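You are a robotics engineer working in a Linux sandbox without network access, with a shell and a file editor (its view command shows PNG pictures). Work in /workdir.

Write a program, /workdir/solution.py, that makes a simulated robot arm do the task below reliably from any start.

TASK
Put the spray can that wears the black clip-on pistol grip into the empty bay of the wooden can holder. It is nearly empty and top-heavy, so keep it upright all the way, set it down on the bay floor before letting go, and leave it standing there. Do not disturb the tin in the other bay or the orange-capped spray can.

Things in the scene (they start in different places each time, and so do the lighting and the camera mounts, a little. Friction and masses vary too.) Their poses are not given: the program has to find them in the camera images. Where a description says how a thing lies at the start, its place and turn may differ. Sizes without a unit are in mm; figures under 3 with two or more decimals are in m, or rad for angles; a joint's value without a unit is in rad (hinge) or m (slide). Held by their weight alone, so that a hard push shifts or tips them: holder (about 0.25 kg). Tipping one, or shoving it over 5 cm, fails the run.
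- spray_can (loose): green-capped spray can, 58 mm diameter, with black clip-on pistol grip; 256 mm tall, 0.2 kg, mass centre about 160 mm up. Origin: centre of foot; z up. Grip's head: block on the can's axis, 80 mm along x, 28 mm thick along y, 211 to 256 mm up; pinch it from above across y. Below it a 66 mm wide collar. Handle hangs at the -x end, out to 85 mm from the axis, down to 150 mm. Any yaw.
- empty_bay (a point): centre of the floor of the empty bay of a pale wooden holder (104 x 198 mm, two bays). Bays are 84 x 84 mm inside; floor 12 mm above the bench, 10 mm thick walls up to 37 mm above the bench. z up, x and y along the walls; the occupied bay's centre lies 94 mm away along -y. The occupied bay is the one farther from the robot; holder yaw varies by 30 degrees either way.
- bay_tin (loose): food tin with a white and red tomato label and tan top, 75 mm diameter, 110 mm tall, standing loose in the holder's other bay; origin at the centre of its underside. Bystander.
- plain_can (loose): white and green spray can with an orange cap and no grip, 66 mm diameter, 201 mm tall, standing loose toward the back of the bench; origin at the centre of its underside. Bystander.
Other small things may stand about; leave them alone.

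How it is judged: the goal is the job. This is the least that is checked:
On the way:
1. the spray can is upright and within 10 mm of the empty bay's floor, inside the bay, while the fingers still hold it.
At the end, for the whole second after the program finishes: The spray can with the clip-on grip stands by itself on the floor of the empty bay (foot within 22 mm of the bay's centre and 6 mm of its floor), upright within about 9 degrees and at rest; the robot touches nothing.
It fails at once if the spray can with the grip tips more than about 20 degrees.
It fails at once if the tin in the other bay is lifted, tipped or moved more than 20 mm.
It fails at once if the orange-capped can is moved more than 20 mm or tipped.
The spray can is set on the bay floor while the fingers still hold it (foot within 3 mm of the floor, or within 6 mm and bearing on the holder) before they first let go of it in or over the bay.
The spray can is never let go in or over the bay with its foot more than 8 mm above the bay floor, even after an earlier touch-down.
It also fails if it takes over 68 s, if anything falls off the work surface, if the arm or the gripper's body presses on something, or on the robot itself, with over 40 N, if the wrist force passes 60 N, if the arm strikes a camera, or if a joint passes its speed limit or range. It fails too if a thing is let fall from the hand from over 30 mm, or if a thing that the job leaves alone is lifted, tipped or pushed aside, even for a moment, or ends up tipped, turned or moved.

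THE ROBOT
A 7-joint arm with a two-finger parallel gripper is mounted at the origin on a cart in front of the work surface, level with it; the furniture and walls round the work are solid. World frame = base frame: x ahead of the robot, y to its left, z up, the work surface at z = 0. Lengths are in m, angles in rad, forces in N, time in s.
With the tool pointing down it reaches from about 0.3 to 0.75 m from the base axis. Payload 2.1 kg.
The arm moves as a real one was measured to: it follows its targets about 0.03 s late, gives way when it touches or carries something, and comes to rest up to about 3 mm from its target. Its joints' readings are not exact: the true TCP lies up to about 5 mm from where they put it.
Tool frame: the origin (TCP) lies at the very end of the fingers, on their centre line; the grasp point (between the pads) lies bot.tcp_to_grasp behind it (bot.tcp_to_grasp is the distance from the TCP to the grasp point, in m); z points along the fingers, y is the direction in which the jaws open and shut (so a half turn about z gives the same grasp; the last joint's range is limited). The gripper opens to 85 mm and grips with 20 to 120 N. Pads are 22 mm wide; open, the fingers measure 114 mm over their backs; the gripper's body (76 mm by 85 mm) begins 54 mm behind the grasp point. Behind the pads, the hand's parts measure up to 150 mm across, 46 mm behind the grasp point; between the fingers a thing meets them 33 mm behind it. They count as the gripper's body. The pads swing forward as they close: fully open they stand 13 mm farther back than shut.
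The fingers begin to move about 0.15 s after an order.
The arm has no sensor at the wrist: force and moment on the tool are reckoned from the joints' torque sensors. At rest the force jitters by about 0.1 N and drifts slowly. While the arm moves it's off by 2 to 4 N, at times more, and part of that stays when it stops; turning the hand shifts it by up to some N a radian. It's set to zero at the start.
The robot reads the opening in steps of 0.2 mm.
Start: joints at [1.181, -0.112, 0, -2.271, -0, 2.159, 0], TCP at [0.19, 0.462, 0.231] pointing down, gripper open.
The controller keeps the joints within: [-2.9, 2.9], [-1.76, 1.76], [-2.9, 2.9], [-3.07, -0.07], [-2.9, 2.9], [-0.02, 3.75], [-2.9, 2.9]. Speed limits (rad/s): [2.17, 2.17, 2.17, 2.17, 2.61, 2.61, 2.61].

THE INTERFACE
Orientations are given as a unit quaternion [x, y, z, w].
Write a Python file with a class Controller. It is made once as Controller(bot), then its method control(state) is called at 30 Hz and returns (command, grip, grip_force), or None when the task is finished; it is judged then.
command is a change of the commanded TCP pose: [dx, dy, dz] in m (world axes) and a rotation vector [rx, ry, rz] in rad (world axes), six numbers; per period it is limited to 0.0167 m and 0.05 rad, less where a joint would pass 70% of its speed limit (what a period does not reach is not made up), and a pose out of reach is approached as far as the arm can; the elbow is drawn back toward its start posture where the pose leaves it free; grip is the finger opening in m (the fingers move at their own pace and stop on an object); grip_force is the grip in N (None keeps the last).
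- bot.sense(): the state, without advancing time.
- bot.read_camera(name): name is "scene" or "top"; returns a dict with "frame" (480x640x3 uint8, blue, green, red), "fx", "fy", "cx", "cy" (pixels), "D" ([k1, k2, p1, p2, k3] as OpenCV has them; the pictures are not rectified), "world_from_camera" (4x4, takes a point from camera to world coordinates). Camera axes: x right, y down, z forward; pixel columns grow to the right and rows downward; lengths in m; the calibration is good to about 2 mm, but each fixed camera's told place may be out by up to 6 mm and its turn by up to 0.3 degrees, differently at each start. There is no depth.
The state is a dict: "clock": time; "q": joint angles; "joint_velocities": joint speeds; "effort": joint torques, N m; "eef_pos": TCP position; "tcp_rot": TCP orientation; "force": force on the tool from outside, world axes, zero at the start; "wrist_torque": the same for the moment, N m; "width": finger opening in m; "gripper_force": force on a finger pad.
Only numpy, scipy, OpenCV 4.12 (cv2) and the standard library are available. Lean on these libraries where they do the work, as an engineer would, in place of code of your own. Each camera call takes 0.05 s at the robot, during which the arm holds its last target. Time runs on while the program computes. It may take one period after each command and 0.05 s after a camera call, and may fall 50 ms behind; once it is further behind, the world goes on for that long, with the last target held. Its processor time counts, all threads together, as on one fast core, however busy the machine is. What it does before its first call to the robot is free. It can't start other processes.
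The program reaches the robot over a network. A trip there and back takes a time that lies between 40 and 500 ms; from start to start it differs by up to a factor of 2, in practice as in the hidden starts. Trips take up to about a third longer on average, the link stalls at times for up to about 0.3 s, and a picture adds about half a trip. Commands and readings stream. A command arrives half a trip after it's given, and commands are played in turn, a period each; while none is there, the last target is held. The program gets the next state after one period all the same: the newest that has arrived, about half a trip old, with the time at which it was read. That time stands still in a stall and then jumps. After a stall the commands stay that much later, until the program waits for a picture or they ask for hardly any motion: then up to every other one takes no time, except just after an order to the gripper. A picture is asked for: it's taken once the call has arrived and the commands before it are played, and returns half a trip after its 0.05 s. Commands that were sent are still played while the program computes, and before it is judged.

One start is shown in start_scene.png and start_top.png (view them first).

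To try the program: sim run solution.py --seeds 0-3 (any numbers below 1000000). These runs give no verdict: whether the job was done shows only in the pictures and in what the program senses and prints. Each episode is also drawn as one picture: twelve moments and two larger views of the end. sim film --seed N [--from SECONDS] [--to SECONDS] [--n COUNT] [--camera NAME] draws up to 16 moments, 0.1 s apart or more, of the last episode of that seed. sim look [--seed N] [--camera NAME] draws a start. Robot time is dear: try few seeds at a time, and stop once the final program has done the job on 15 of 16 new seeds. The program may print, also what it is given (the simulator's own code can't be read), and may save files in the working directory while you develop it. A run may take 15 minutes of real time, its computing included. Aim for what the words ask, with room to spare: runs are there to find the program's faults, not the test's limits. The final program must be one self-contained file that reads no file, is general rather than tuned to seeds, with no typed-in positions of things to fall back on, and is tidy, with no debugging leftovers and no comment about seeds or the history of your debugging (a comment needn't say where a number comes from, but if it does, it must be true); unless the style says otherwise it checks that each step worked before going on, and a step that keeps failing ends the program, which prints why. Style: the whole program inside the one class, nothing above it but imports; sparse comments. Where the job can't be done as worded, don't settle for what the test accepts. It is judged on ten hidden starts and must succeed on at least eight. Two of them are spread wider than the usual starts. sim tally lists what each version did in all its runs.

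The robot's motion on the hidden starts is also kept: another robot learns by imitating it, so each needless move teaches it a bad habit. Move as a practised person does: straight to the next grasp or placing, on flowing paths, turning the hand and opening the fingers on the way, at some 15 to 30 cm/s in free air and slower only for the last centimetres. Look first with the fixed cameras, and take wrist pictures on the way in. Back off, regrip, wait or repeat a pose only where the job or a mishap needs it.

View /workdir/start_scene.png

View /workdir/start_top.png

```bash
cd /workdir; ls -la; sim --help; sim run --help; sim look --help; nproc; python3 -c "import cv2,scipy,numpy;print(cv2.__version__,scipy.__version__,numpy.__version__)"
```

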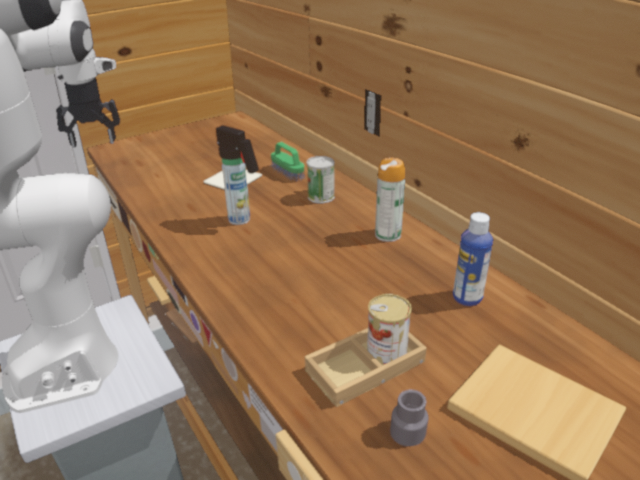

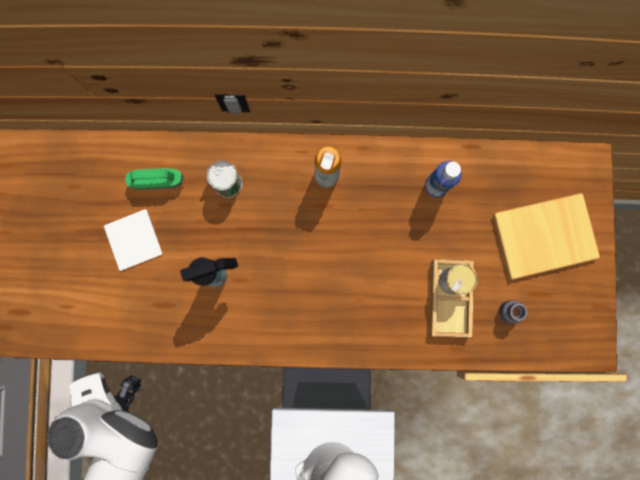

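```text
total 744
drwxr-xr-x  3 agent agent   4096 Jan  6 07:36 .
drwxr-xr-x 23 root  root    4096 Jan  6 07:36 ..
drwxr-xr-x  2 agent agent   4096 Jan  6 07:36 pics
-rw-r--r--  1 agent agent 395955 Jan  1  1970 start_scene.png
-rw-r--r--  1 agent agent 351958 Jan  1  1970 start_top.png
usage: sim [-h] {run,look,film,tally} ...

positional arguments:
  {run,look,film,tally}

options:
  -h, --help            show this help message and exit
usage: sim run [-h] [--seeds SEEDS] [--film] program

positional arguments:
  program

options:
  -h, --help     show this help message and exit
  --seeds SEEDS
  --film
usage: sim look [-h] [--seed SEED] [--camera CAMERA]

options:
  -h, --help       show this help message and exit
  --seed SEED
  --camera CAMERA
4
4.12.0 1.16.1 2.3.5
```

```bash
cd /workdir; mkdir -p data; cat > cap.py <<'E'
import numpy as np, pickle, time, os
class Controller:
    def __init__(s,bot):
        s.bot=bot
        st=bot.sense(); print(st, bot.tcp_to_grasp, [a for a in dir(bot) if a[0]!='_'])
        d={n:bot.read_camera(n) for n in("scene","top")}
        print(bot.sense()['clock'])
        for n in d: print({k:v for k,v in d[n].items() if k!='frame'})
        k=len(os.listdir('/workdir/data'))
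        pickle.dump(d,open(f'/workdir/data/c{k:03d}.pkl','wb'))
    def control(s,st): return None
E
time sim run cap.py --seeds 0-1; ls data pics; time sim look --seed 2; ls pics
```

```text
seed 0: ran (1.72 s)
  peaks (forces smoothed over 0.04 s; joint_speed as a share of its limit): {'wrist_N': 0.03, 'joint_speed': 0.0}
  printed:
    {'clock': 0.0, 'q': array([ 1.18099258e+00, -1.12588266e-01,  1.37898767e-05, -2.27307153e+00,
           -4.44111351e-05,  2.15864593e+00,  1.37996867e-05]), 'joint_velocities': array([-9.88977704e-04, -6.88516674e-04, -9.12560298e-04, -3.52845371e-04,
            4.17514971e-04,  7.11623743e-04,  5.09289652e-05]), 'effort': array([-2.25856437e-02, -2.64053694e+01, -7.99716481e-02,  2.33525249e+01,
            5.84485672e-01,  2.77804370e+00, -5.40091097e-02]), 'eef_pos': array([0.18961951, 0.46155328, 0.23073124]), 'tcp_rot': array([ 8.30657272e-01,  5.56783307e-01, -7.52385529e-04,  5.27483983e-04]), 'force': array([0., 0., 0.]), 'wrist_torque': array([-0.00291188, -0.00188351, -0.00437994]), 'gripper_force': 0.0, 'width': 0.085338} 0.0187 ['IKError', 'read_camera', 'sense', 'tcp_to_grasp']
    0.375
    {'fx': 553.5432234019504, 'fy': 553.5432234019504, 'cx': 318.938449213887, 'cy': 238.58154125053446, 'D': array([-0.15588727,  0.        ,  0.        ,  0.        ,  0.        ]), 'world_from_camera': array([[ 0.84271228, -0.30415537,  0.44421338, -0.00324988],
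           [-0.53763798, -0.43261548,  0.72373286, -0.87752919],
           [-0.02795365, -0.84872455, -0.52809585,  0.71013032],
           [ 0.        ,  0.        ,  0.        ,  1.        ]])}
    {'fx': 596.4802175563656, 'fy': 596.4802175563656, 'cx': 318.4951216083063, 'cy': 242.2550818657211, 'D': array([-0.09028748,  0.        ,  0.        ,  0.        ,  0.        ]), 'world_from_camera': array([[ 2.67040690e-03, -9.95613106e-01,  9.35276020e-02,
             4.39811546e-01],
           [-9.99995282e-01, -2.80071839e-03, -1.26206207e-03,
             6.79184017e-02],
           [ 1.51847001e-03, -9.35237905e-02, -9.95615887e-01,
             1.56932587e+00],
           [ 0.00000000e+00,  0.00000000e+00,  0.00000000e+00,
             1.00000000e+00]])}
seed 1: ran (1.65 s)
  peaks (forces smoothed over 0.04 s; joint_speed as a share of its limit): {'wrist_N': 0.03, 'joint_speed': 0.0}
  printed:
    {'clock': 0.0, 'q': array([ 1.18100133e+00, -1.12580247e-01,  1.58627005e-06, -2.27308024e+00,
           -4.19391744e-05,  2.15866907e+00, -3.49667960e-06]), 'joint_velocities': array([-8.44062447e-04, -3.20483808e-04,  9.78140683e-04,  5.04466182e-04,
            5.41911204e-04, -4.05995767e-05,  3.34844368e-04]), 'effort': array([-1.95878988e-02, -2.63830633e+01, -6.92483072e-02,  2.33790778e+01,
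            6.04355636e-01,  2.78661080e+00, -5.43583627e-02]), 'eef_pos': array([0.18962126, 0.46155469, 0.23072532]), 'tcp_rot': array([ 8.30653781e-01,  5.56788521e-01, -7.50680282e-04,  5.24266566e-04]), 'force': array([0., 0., 0.]), 'wrist_torque': array([ 0.00432217, -0.00988892,  0.00292574]), 'gripper_force': 0.0, 'width': 0.085338} 0.0187 ['IKError', 'read_camera', 'sense', 'tcp_to_grasp']
    0.3
    {'fx': 553.5432234019504, 'fy': 553.5432234019504, 'cx': 318.938449213887, 'cy': 238.58154125053446, 'D': array([-0.15588727,  0.        ,  0.        ,  0.        ,  0.        ]), 'world_from_camera': array([[ 0.84481658, -0.28370794,  0.45364606,  0.01292122],
           [-0.53505026, -0.44401454,  0.71872965, -0.85914435],
           [-0.00248386, -0.84991817, -0.52690885,  0.71279946],
           [ 0.        ,  0.        ,  0.        ,  1.        ]])}
    {'fx': 596.4802175563656, 'fy': 596.4802175563656, 'cx': 318.4951216083063, 'cy': 242.2550818657211, 'D': array([-0.09028748,  0.        ,  0.        ,  0.        ,  0.        ]), 'world_from_camera': array([[-0.01927355, -0.99718606,  0.07244642,  0.43958778],
           [-0.99980734,  0.01895343, -0.00510363,  0.05722781],
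           [ 0.00371617, -0.07253083, -0.99735925,  1.56484212],
           [ 0.        ,  0.        ,  0.        ,  1.        ]])}
2 run
data:
c000.pkl
c001.pkl

pics:
picture: /workdir/pics/look_1.png
look_1.png

real	0m6.179s
user	0m0.026s
sys	0m0.012s

real	0m2.456s
user	0m0.021s
sys	0m0.016s
```

```bash
cd /workdir; sed -i 's/; print(st.*//; /print(/d' cap.py; cat cap.py; sim run cap.py --seeds 2-23 | grep -c ran; ls data pics; cat > mont.py <<'E'
import pickle,glob,cv2,numpy as np
fs=sorted(glob.glob('data/c*.pkl'))
for n in('top','scene'):
  for j in range(2):
    ims=[pickle.load(open(f,'rb'))[n]['frame'] for f in fs[j*12:j*12+12]]
    cv2.imwrite(f'pics/m_{n}{j}.png',np.vstack([np.hstack(ims[i:i+3]) for i in range(0,12,3)]))
E
python3 mont.py
```

```text
import numpy as np, pickle, time, os
class Controller:
    def __init__(s,bot):
        s.bot=bot
        st=bot.sense()
        d={n:bot.read_camera(n) for n in("scene","top")}
        k=len(os.listdir('/workdir/data'))
        pickle.dump(d,open(f'/workdir/data/c{k:03d}.pkl','wb'))
    def control(s,st): return None
22
data:
c000.pkl
c001.pkl
c002.pkl
c003.pkl
c004.pkl
c005.pkl
c006.pkl
c007.pkl
c008.pkl
c009.pkl
c010.pkl
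c011.pkl
c012.pkl
c013.pkl
c014.pkl
c015.pkl
c016.pkl
c017.pkl
c018.pkl
c019.pkl
c020.pkl
c021.pkl
c022.pkl
c023.pkl

pics:
look_1.png
```

View /workdir/pics/m_top0.png

View /workdir/pics/m_scene0.png

View /workdir/pics/m_top1.png

View /workdir/pics/m_scene1.png

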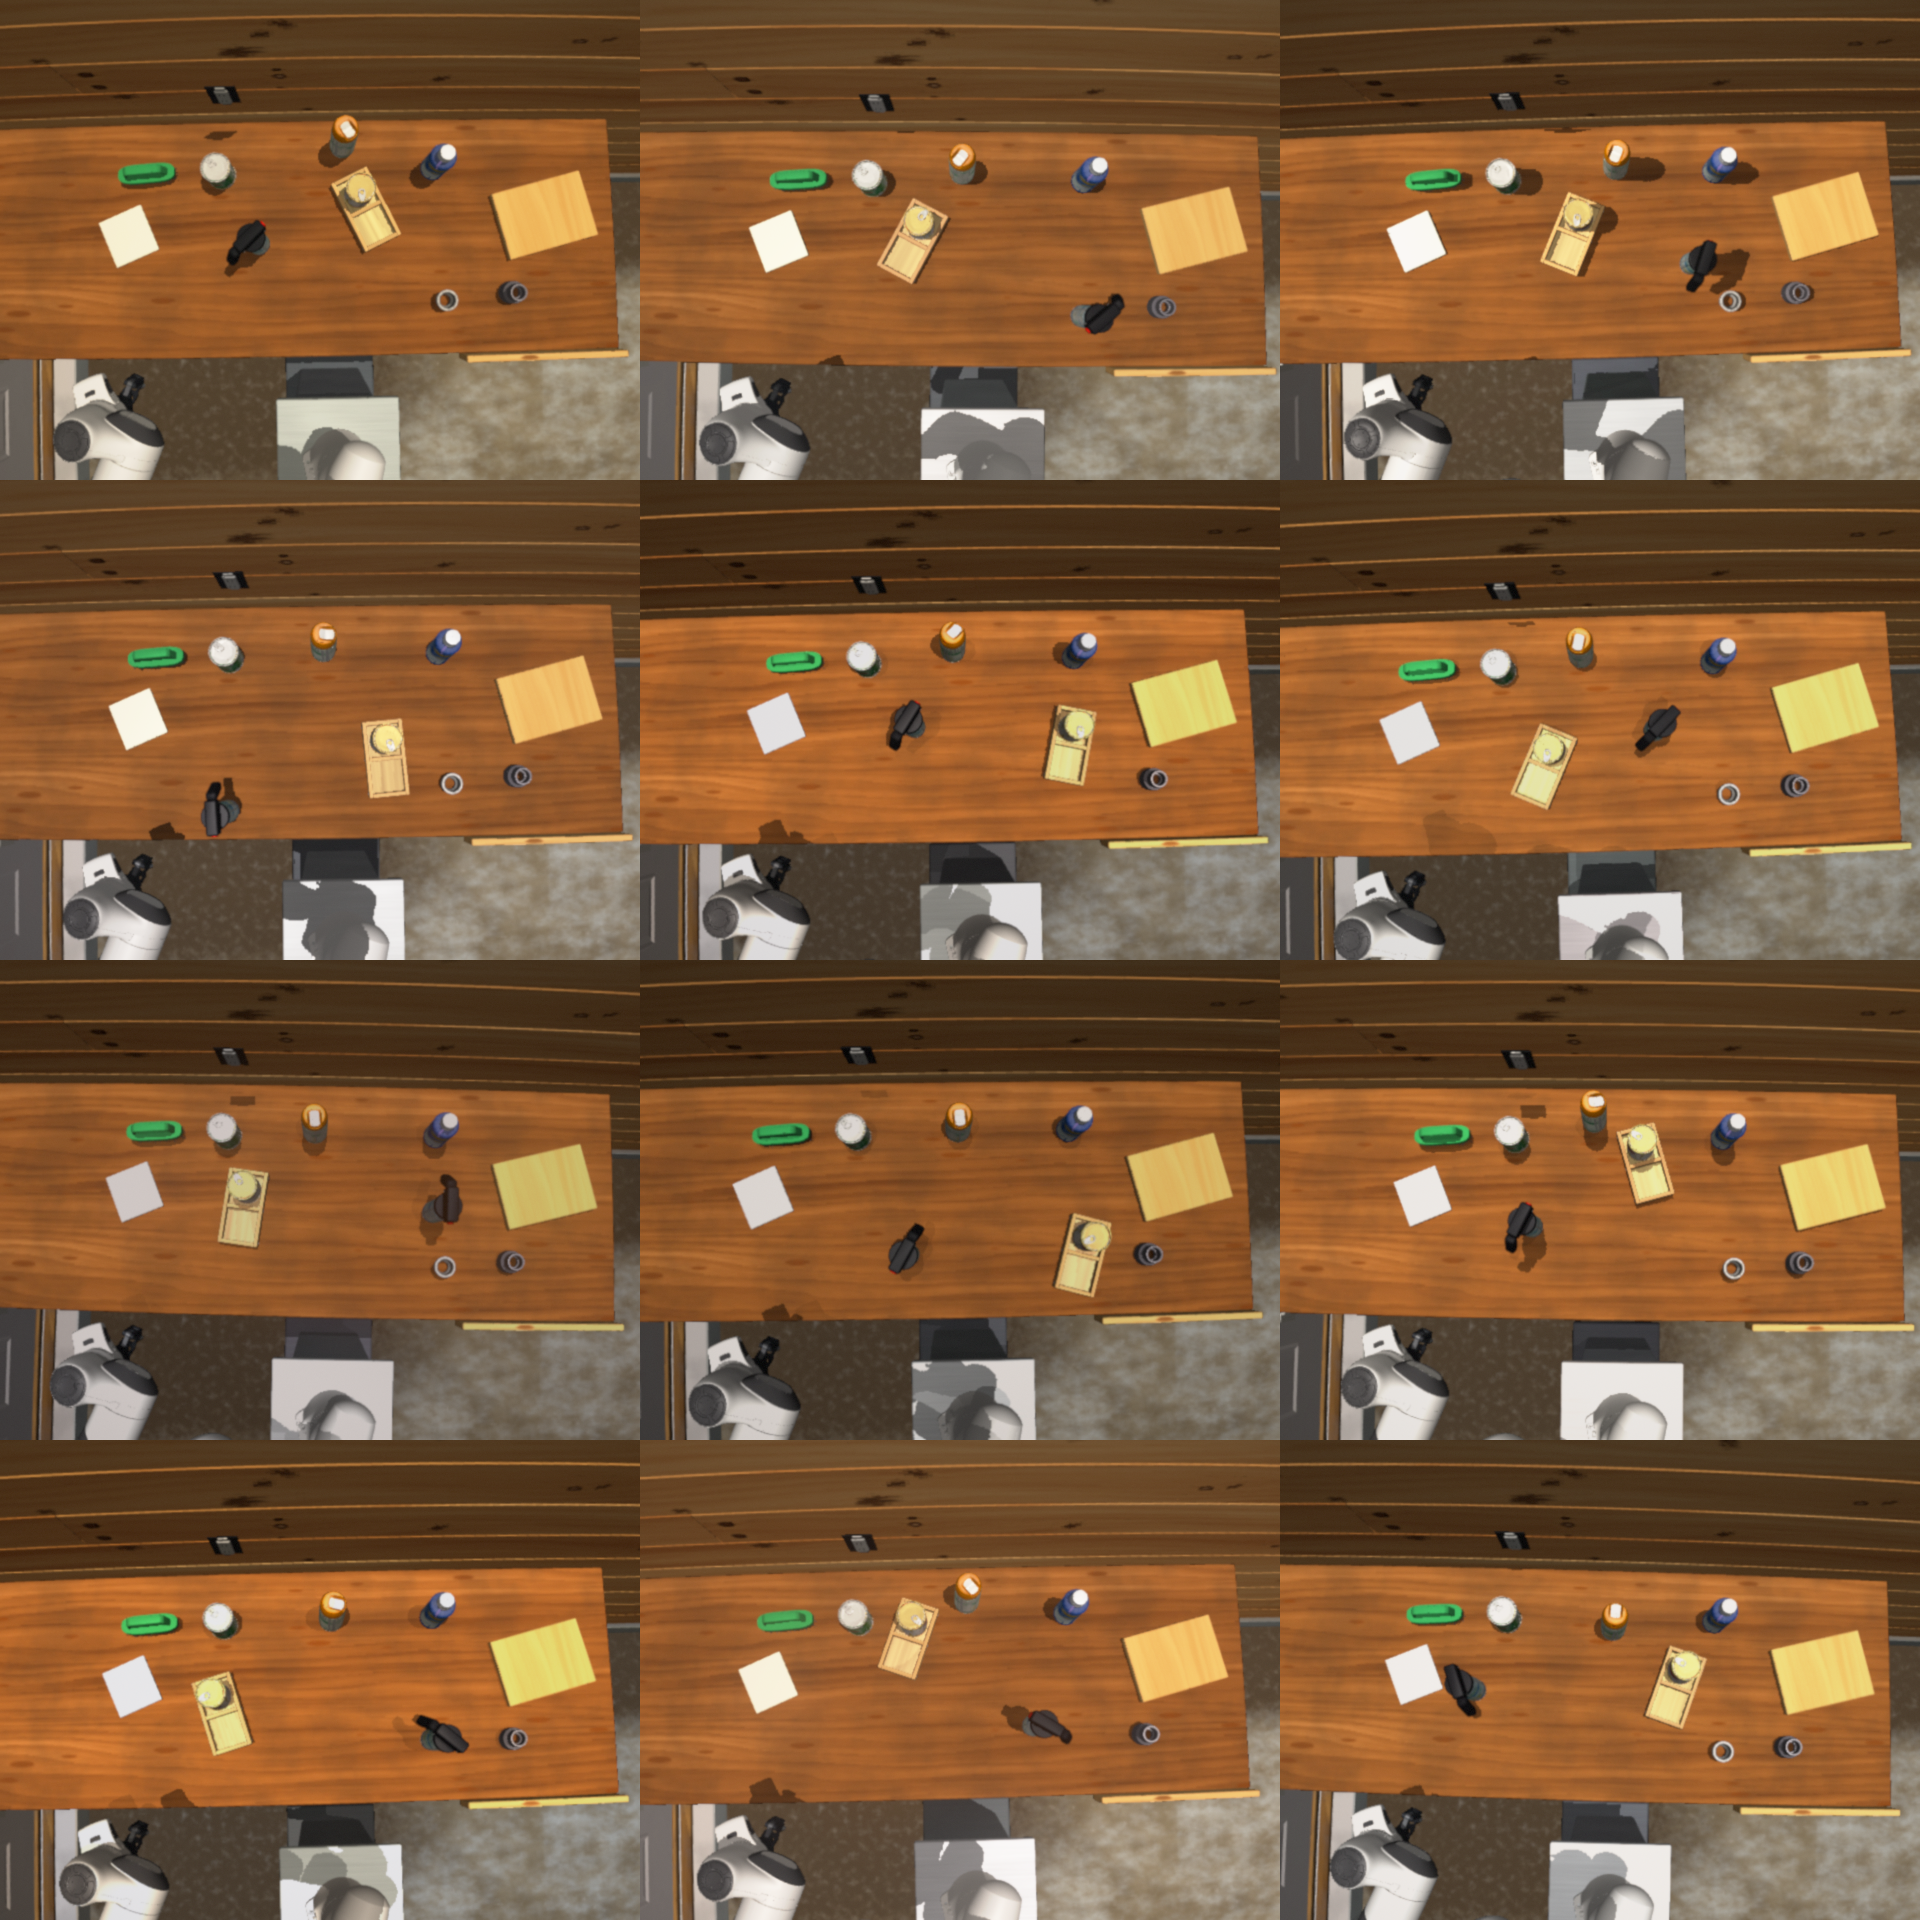

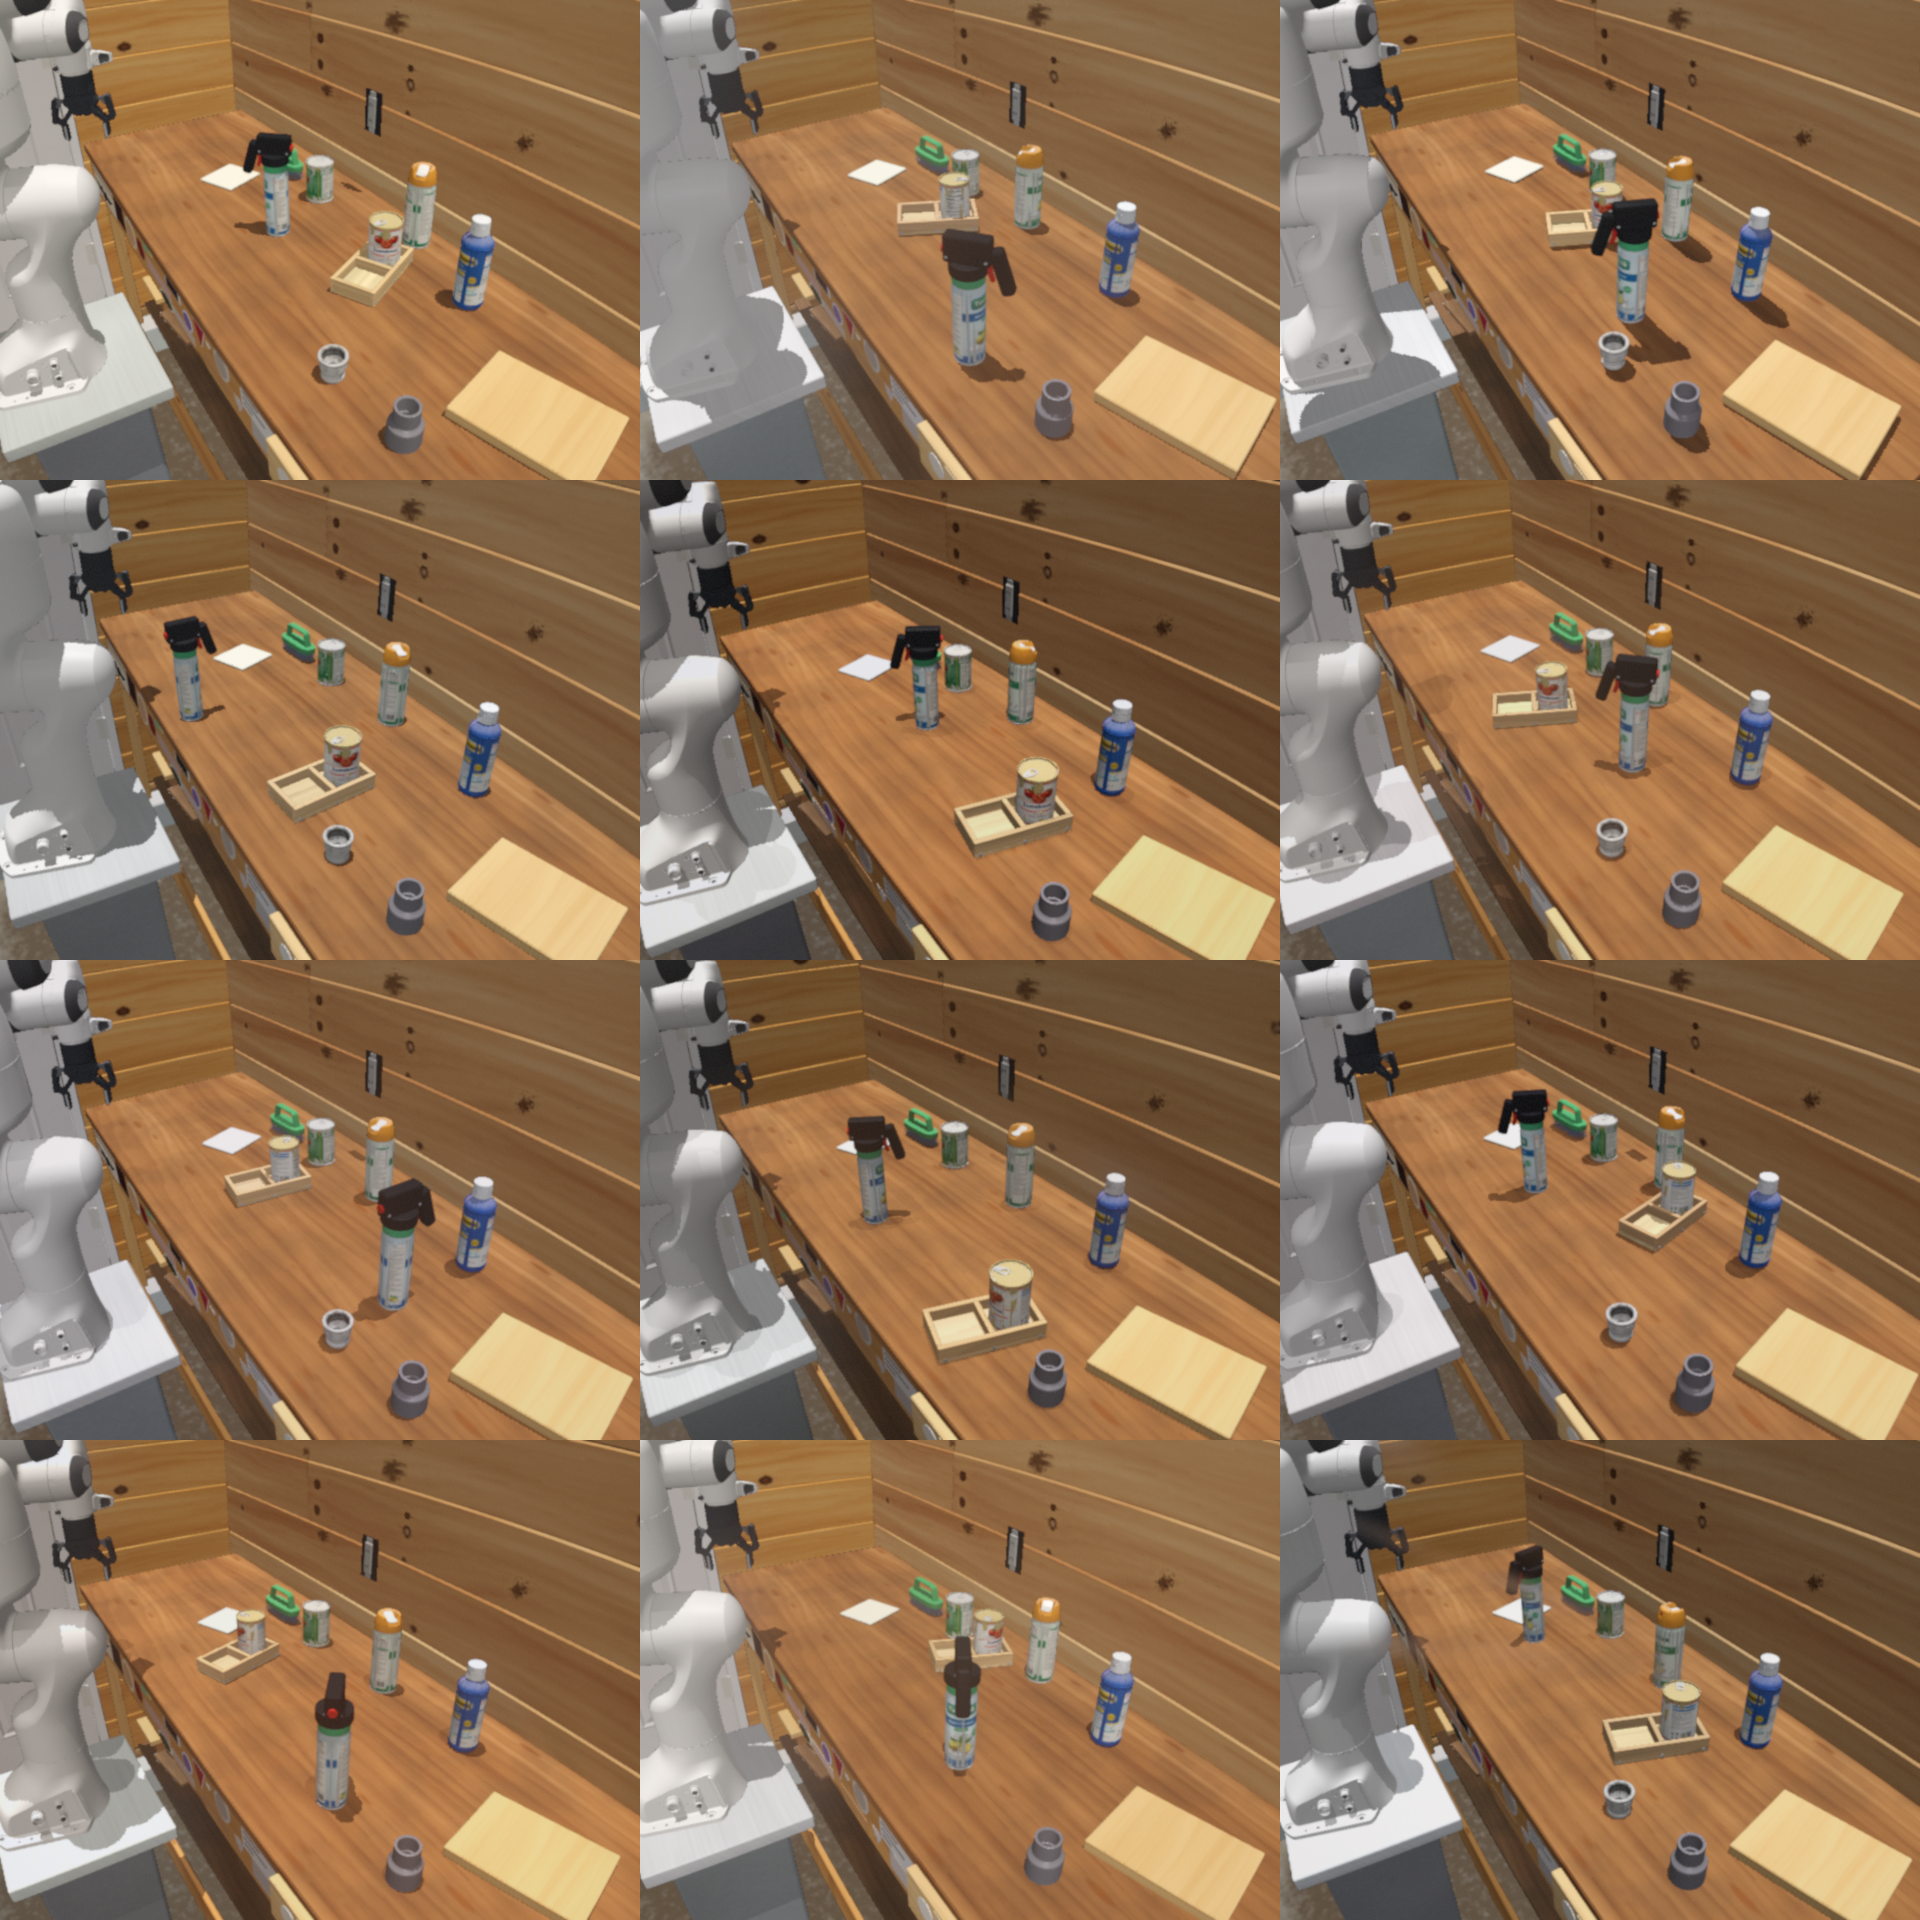

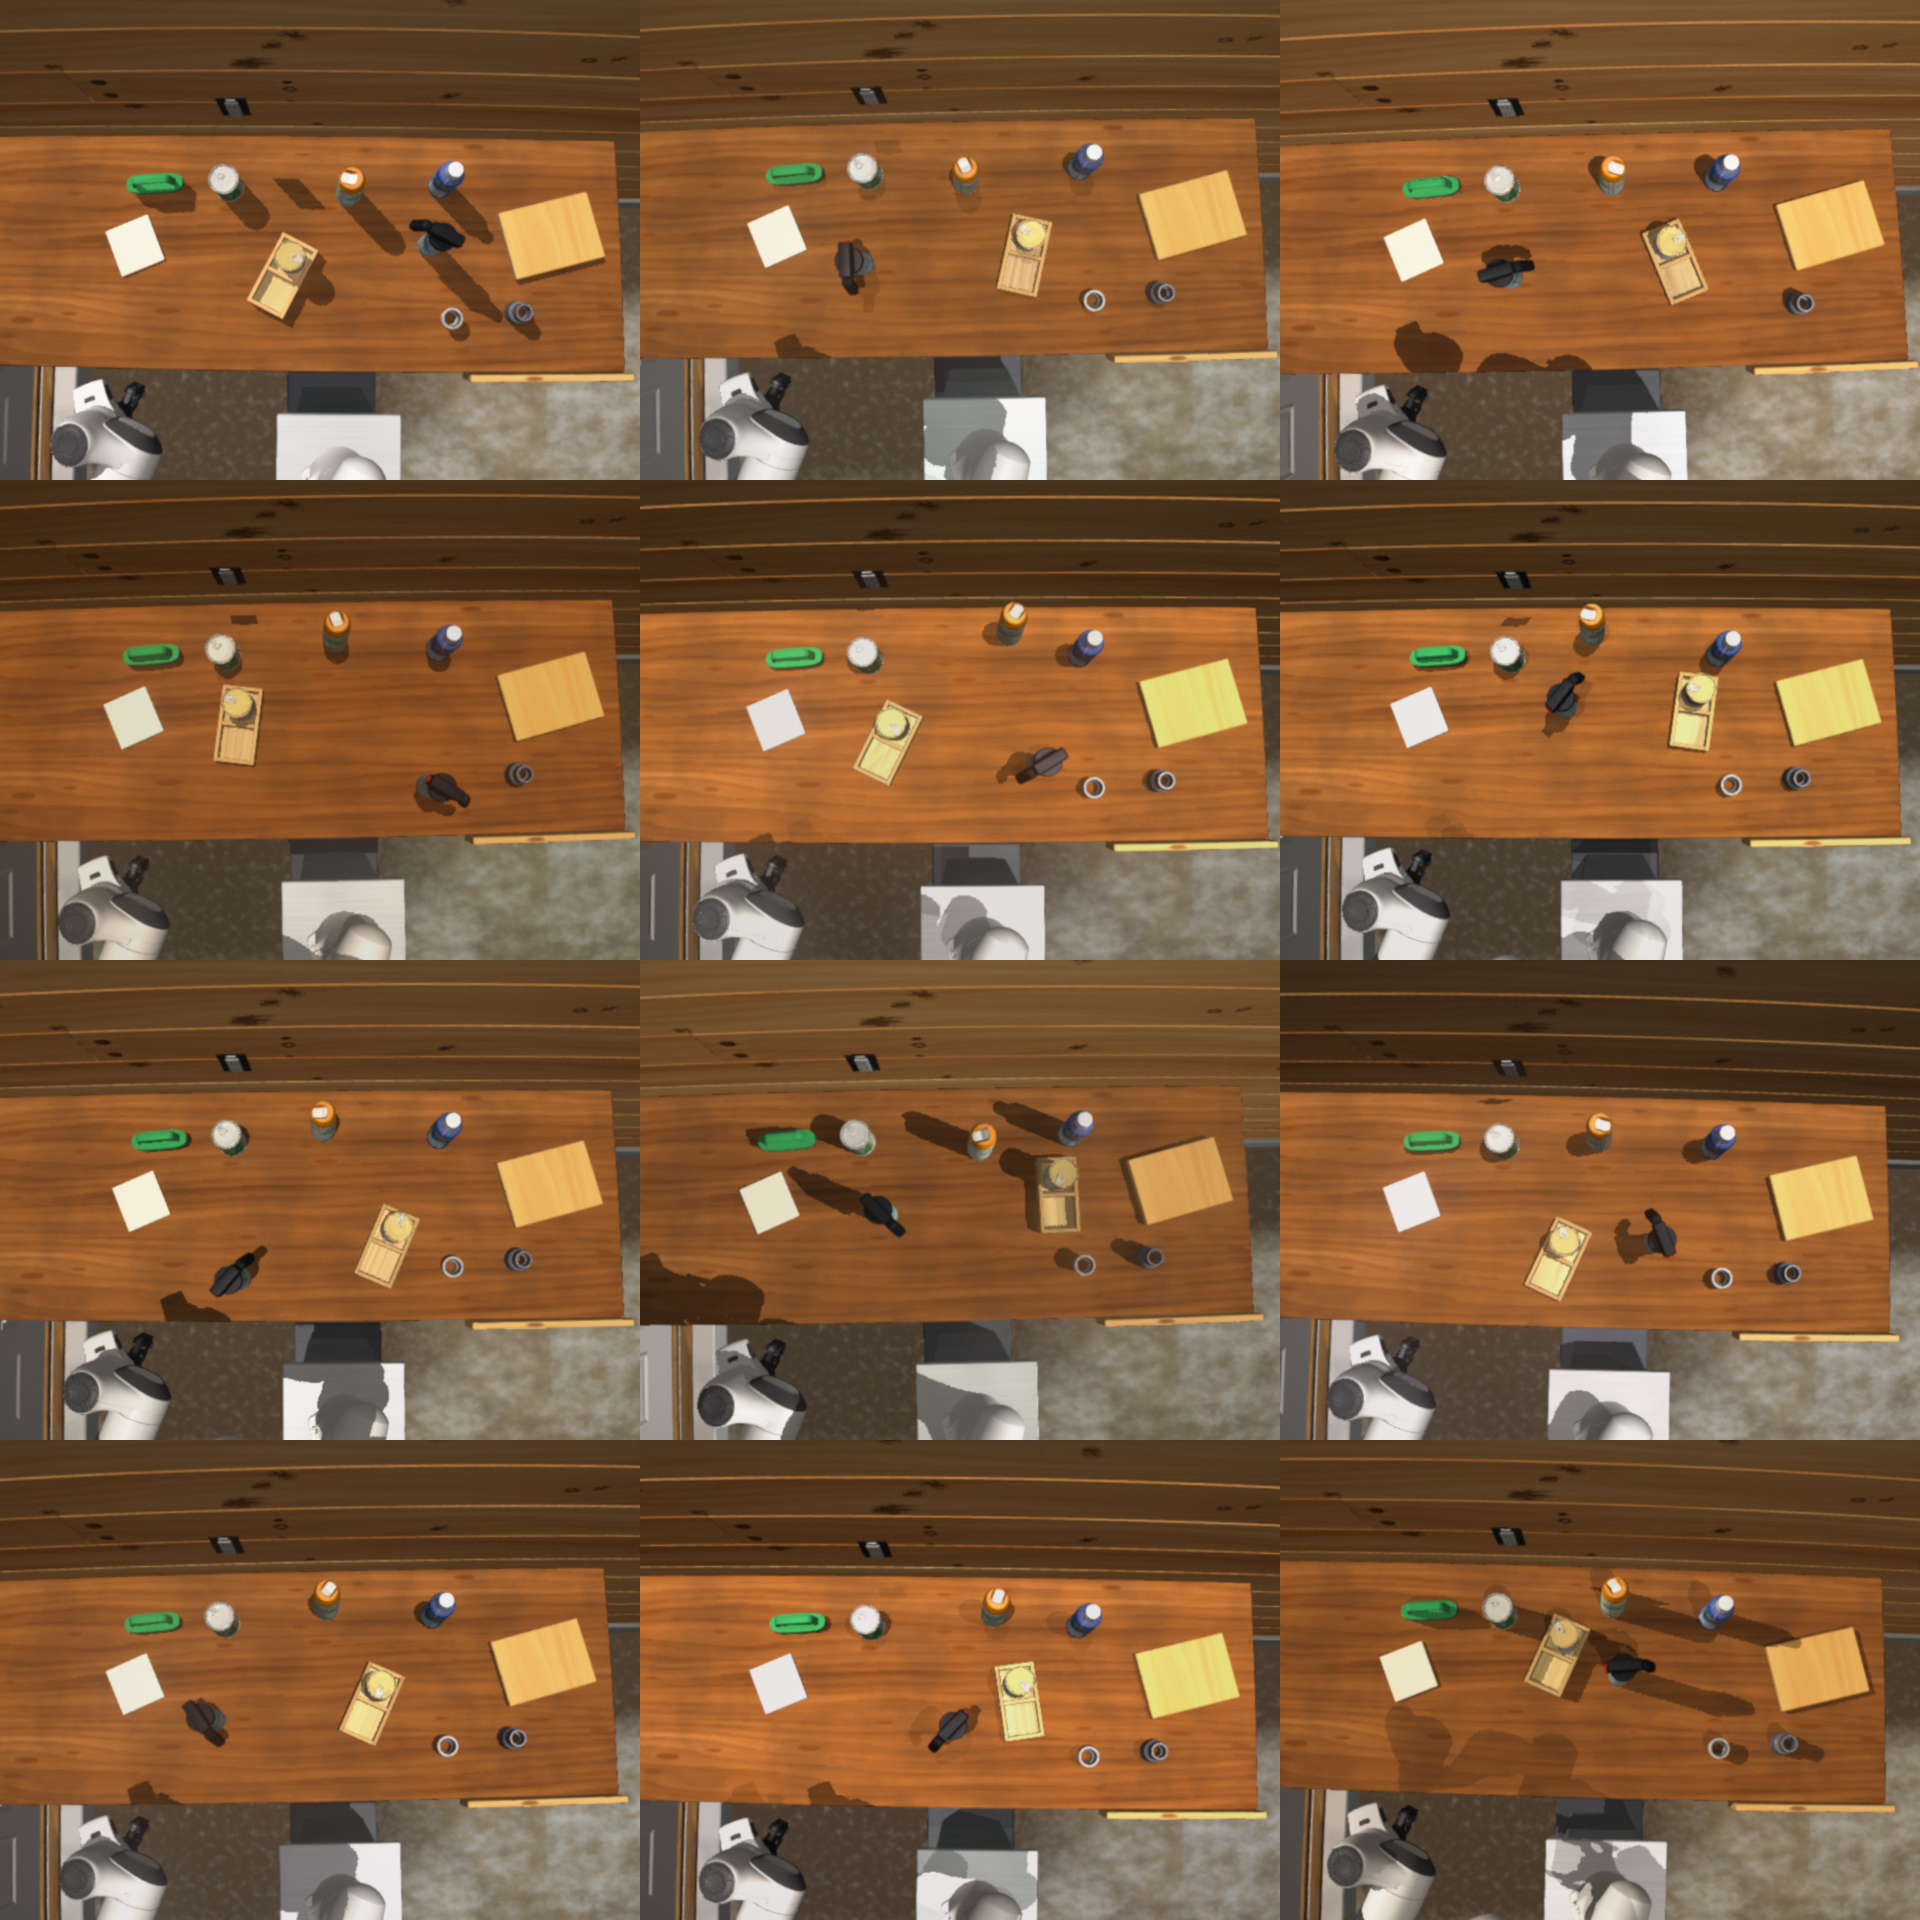

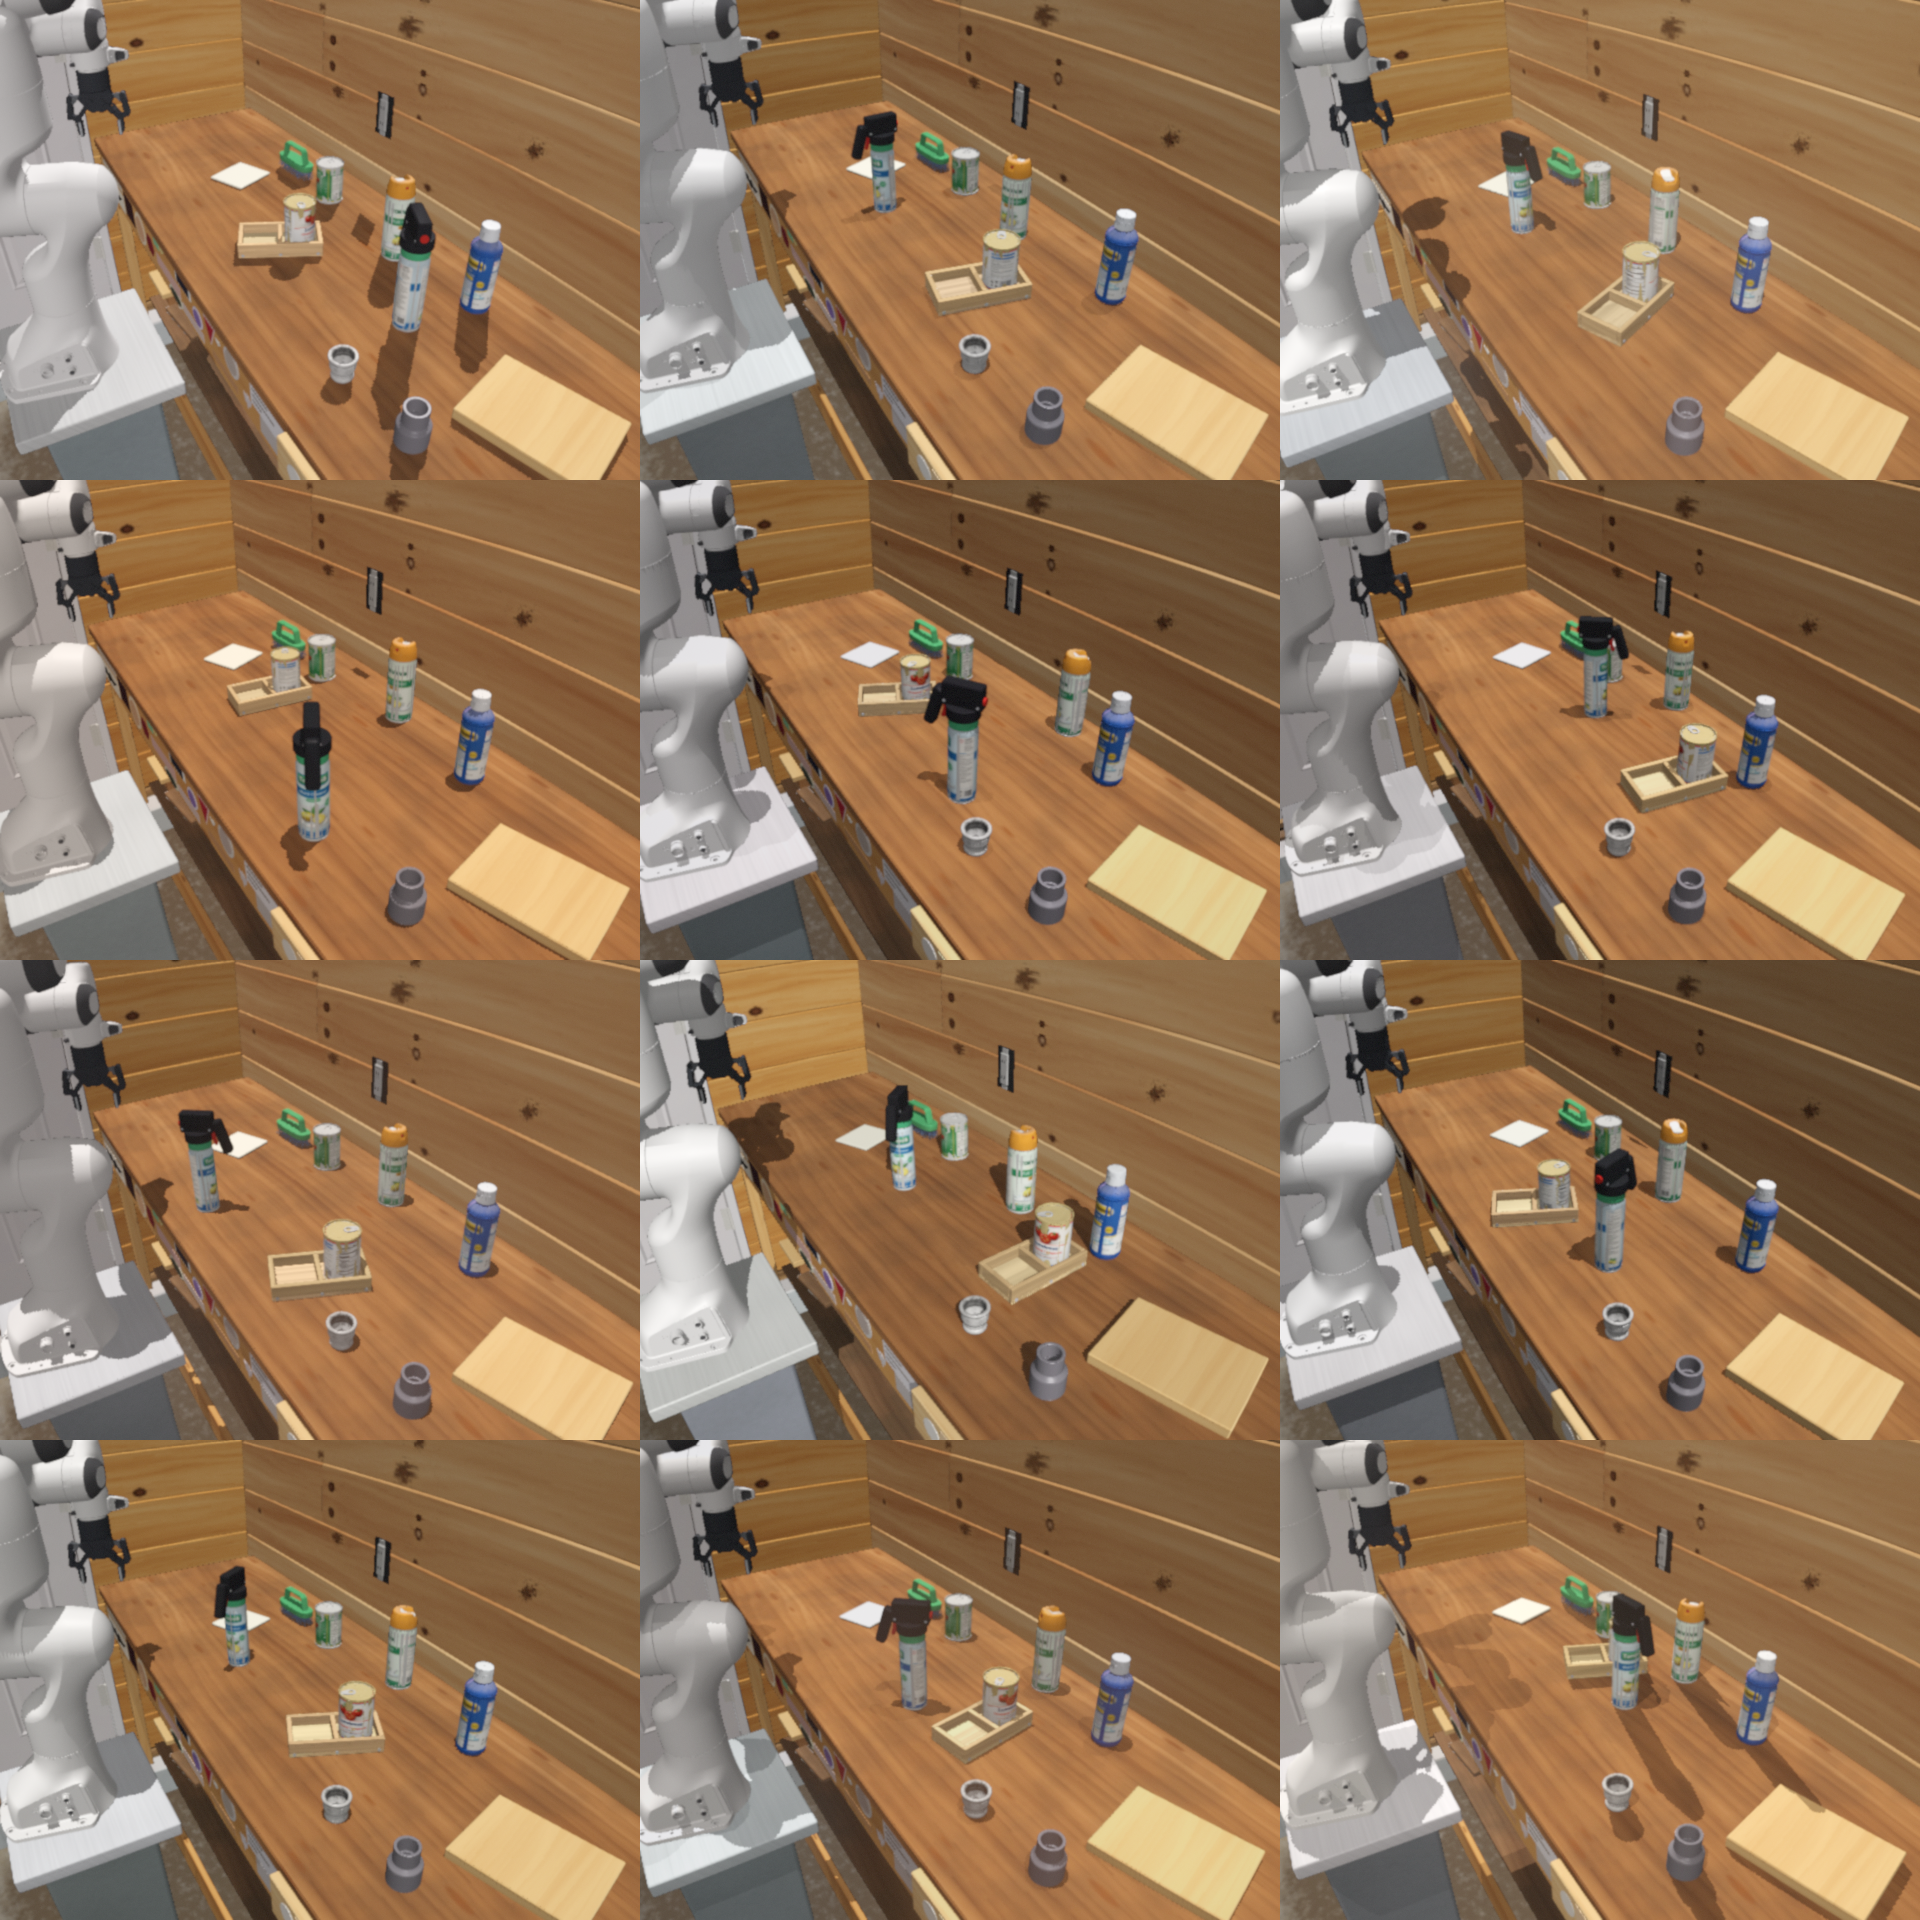

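```bash
cd /workdir; cat > zoom.py <<'E'
import pickle,cv2,numpy as np
L=lambda i:pickle.load(open(f'data/c{i:03d}.pkl','rb'))
def crop(i,n,x,y,r,s=480):
    return cv2.resize(cv2.getRectSubPix(L(i)[n]['frame'],(2*r,2*r),(x,y)),(s,s),interpolation=cv2.INTER_CUBIC)
a=[crop(1,'scene',335,295,80),crop(2,'scene',350,260,80),crop(9,'scene',335,300,80),crop(15,'scene',312,290,80)]
b=[crop(1,'top',460,315,45),crop(6,'top',445,240,45),crop(16,'top',403,285,45),crop(19,'top',240,250,45)]
c=[crop(4,'scene',375,325,75),crop(19,'top',418,235,55),crop(23,'top',280,215,55),crop(3,'top',386,278,55)]
cv2.imwrite('pics/z.png',np.vstack([np.hstack(r) for r in(a,b,c)]))
E
python3 zoom.py
```

View /workdir/pics/z.png

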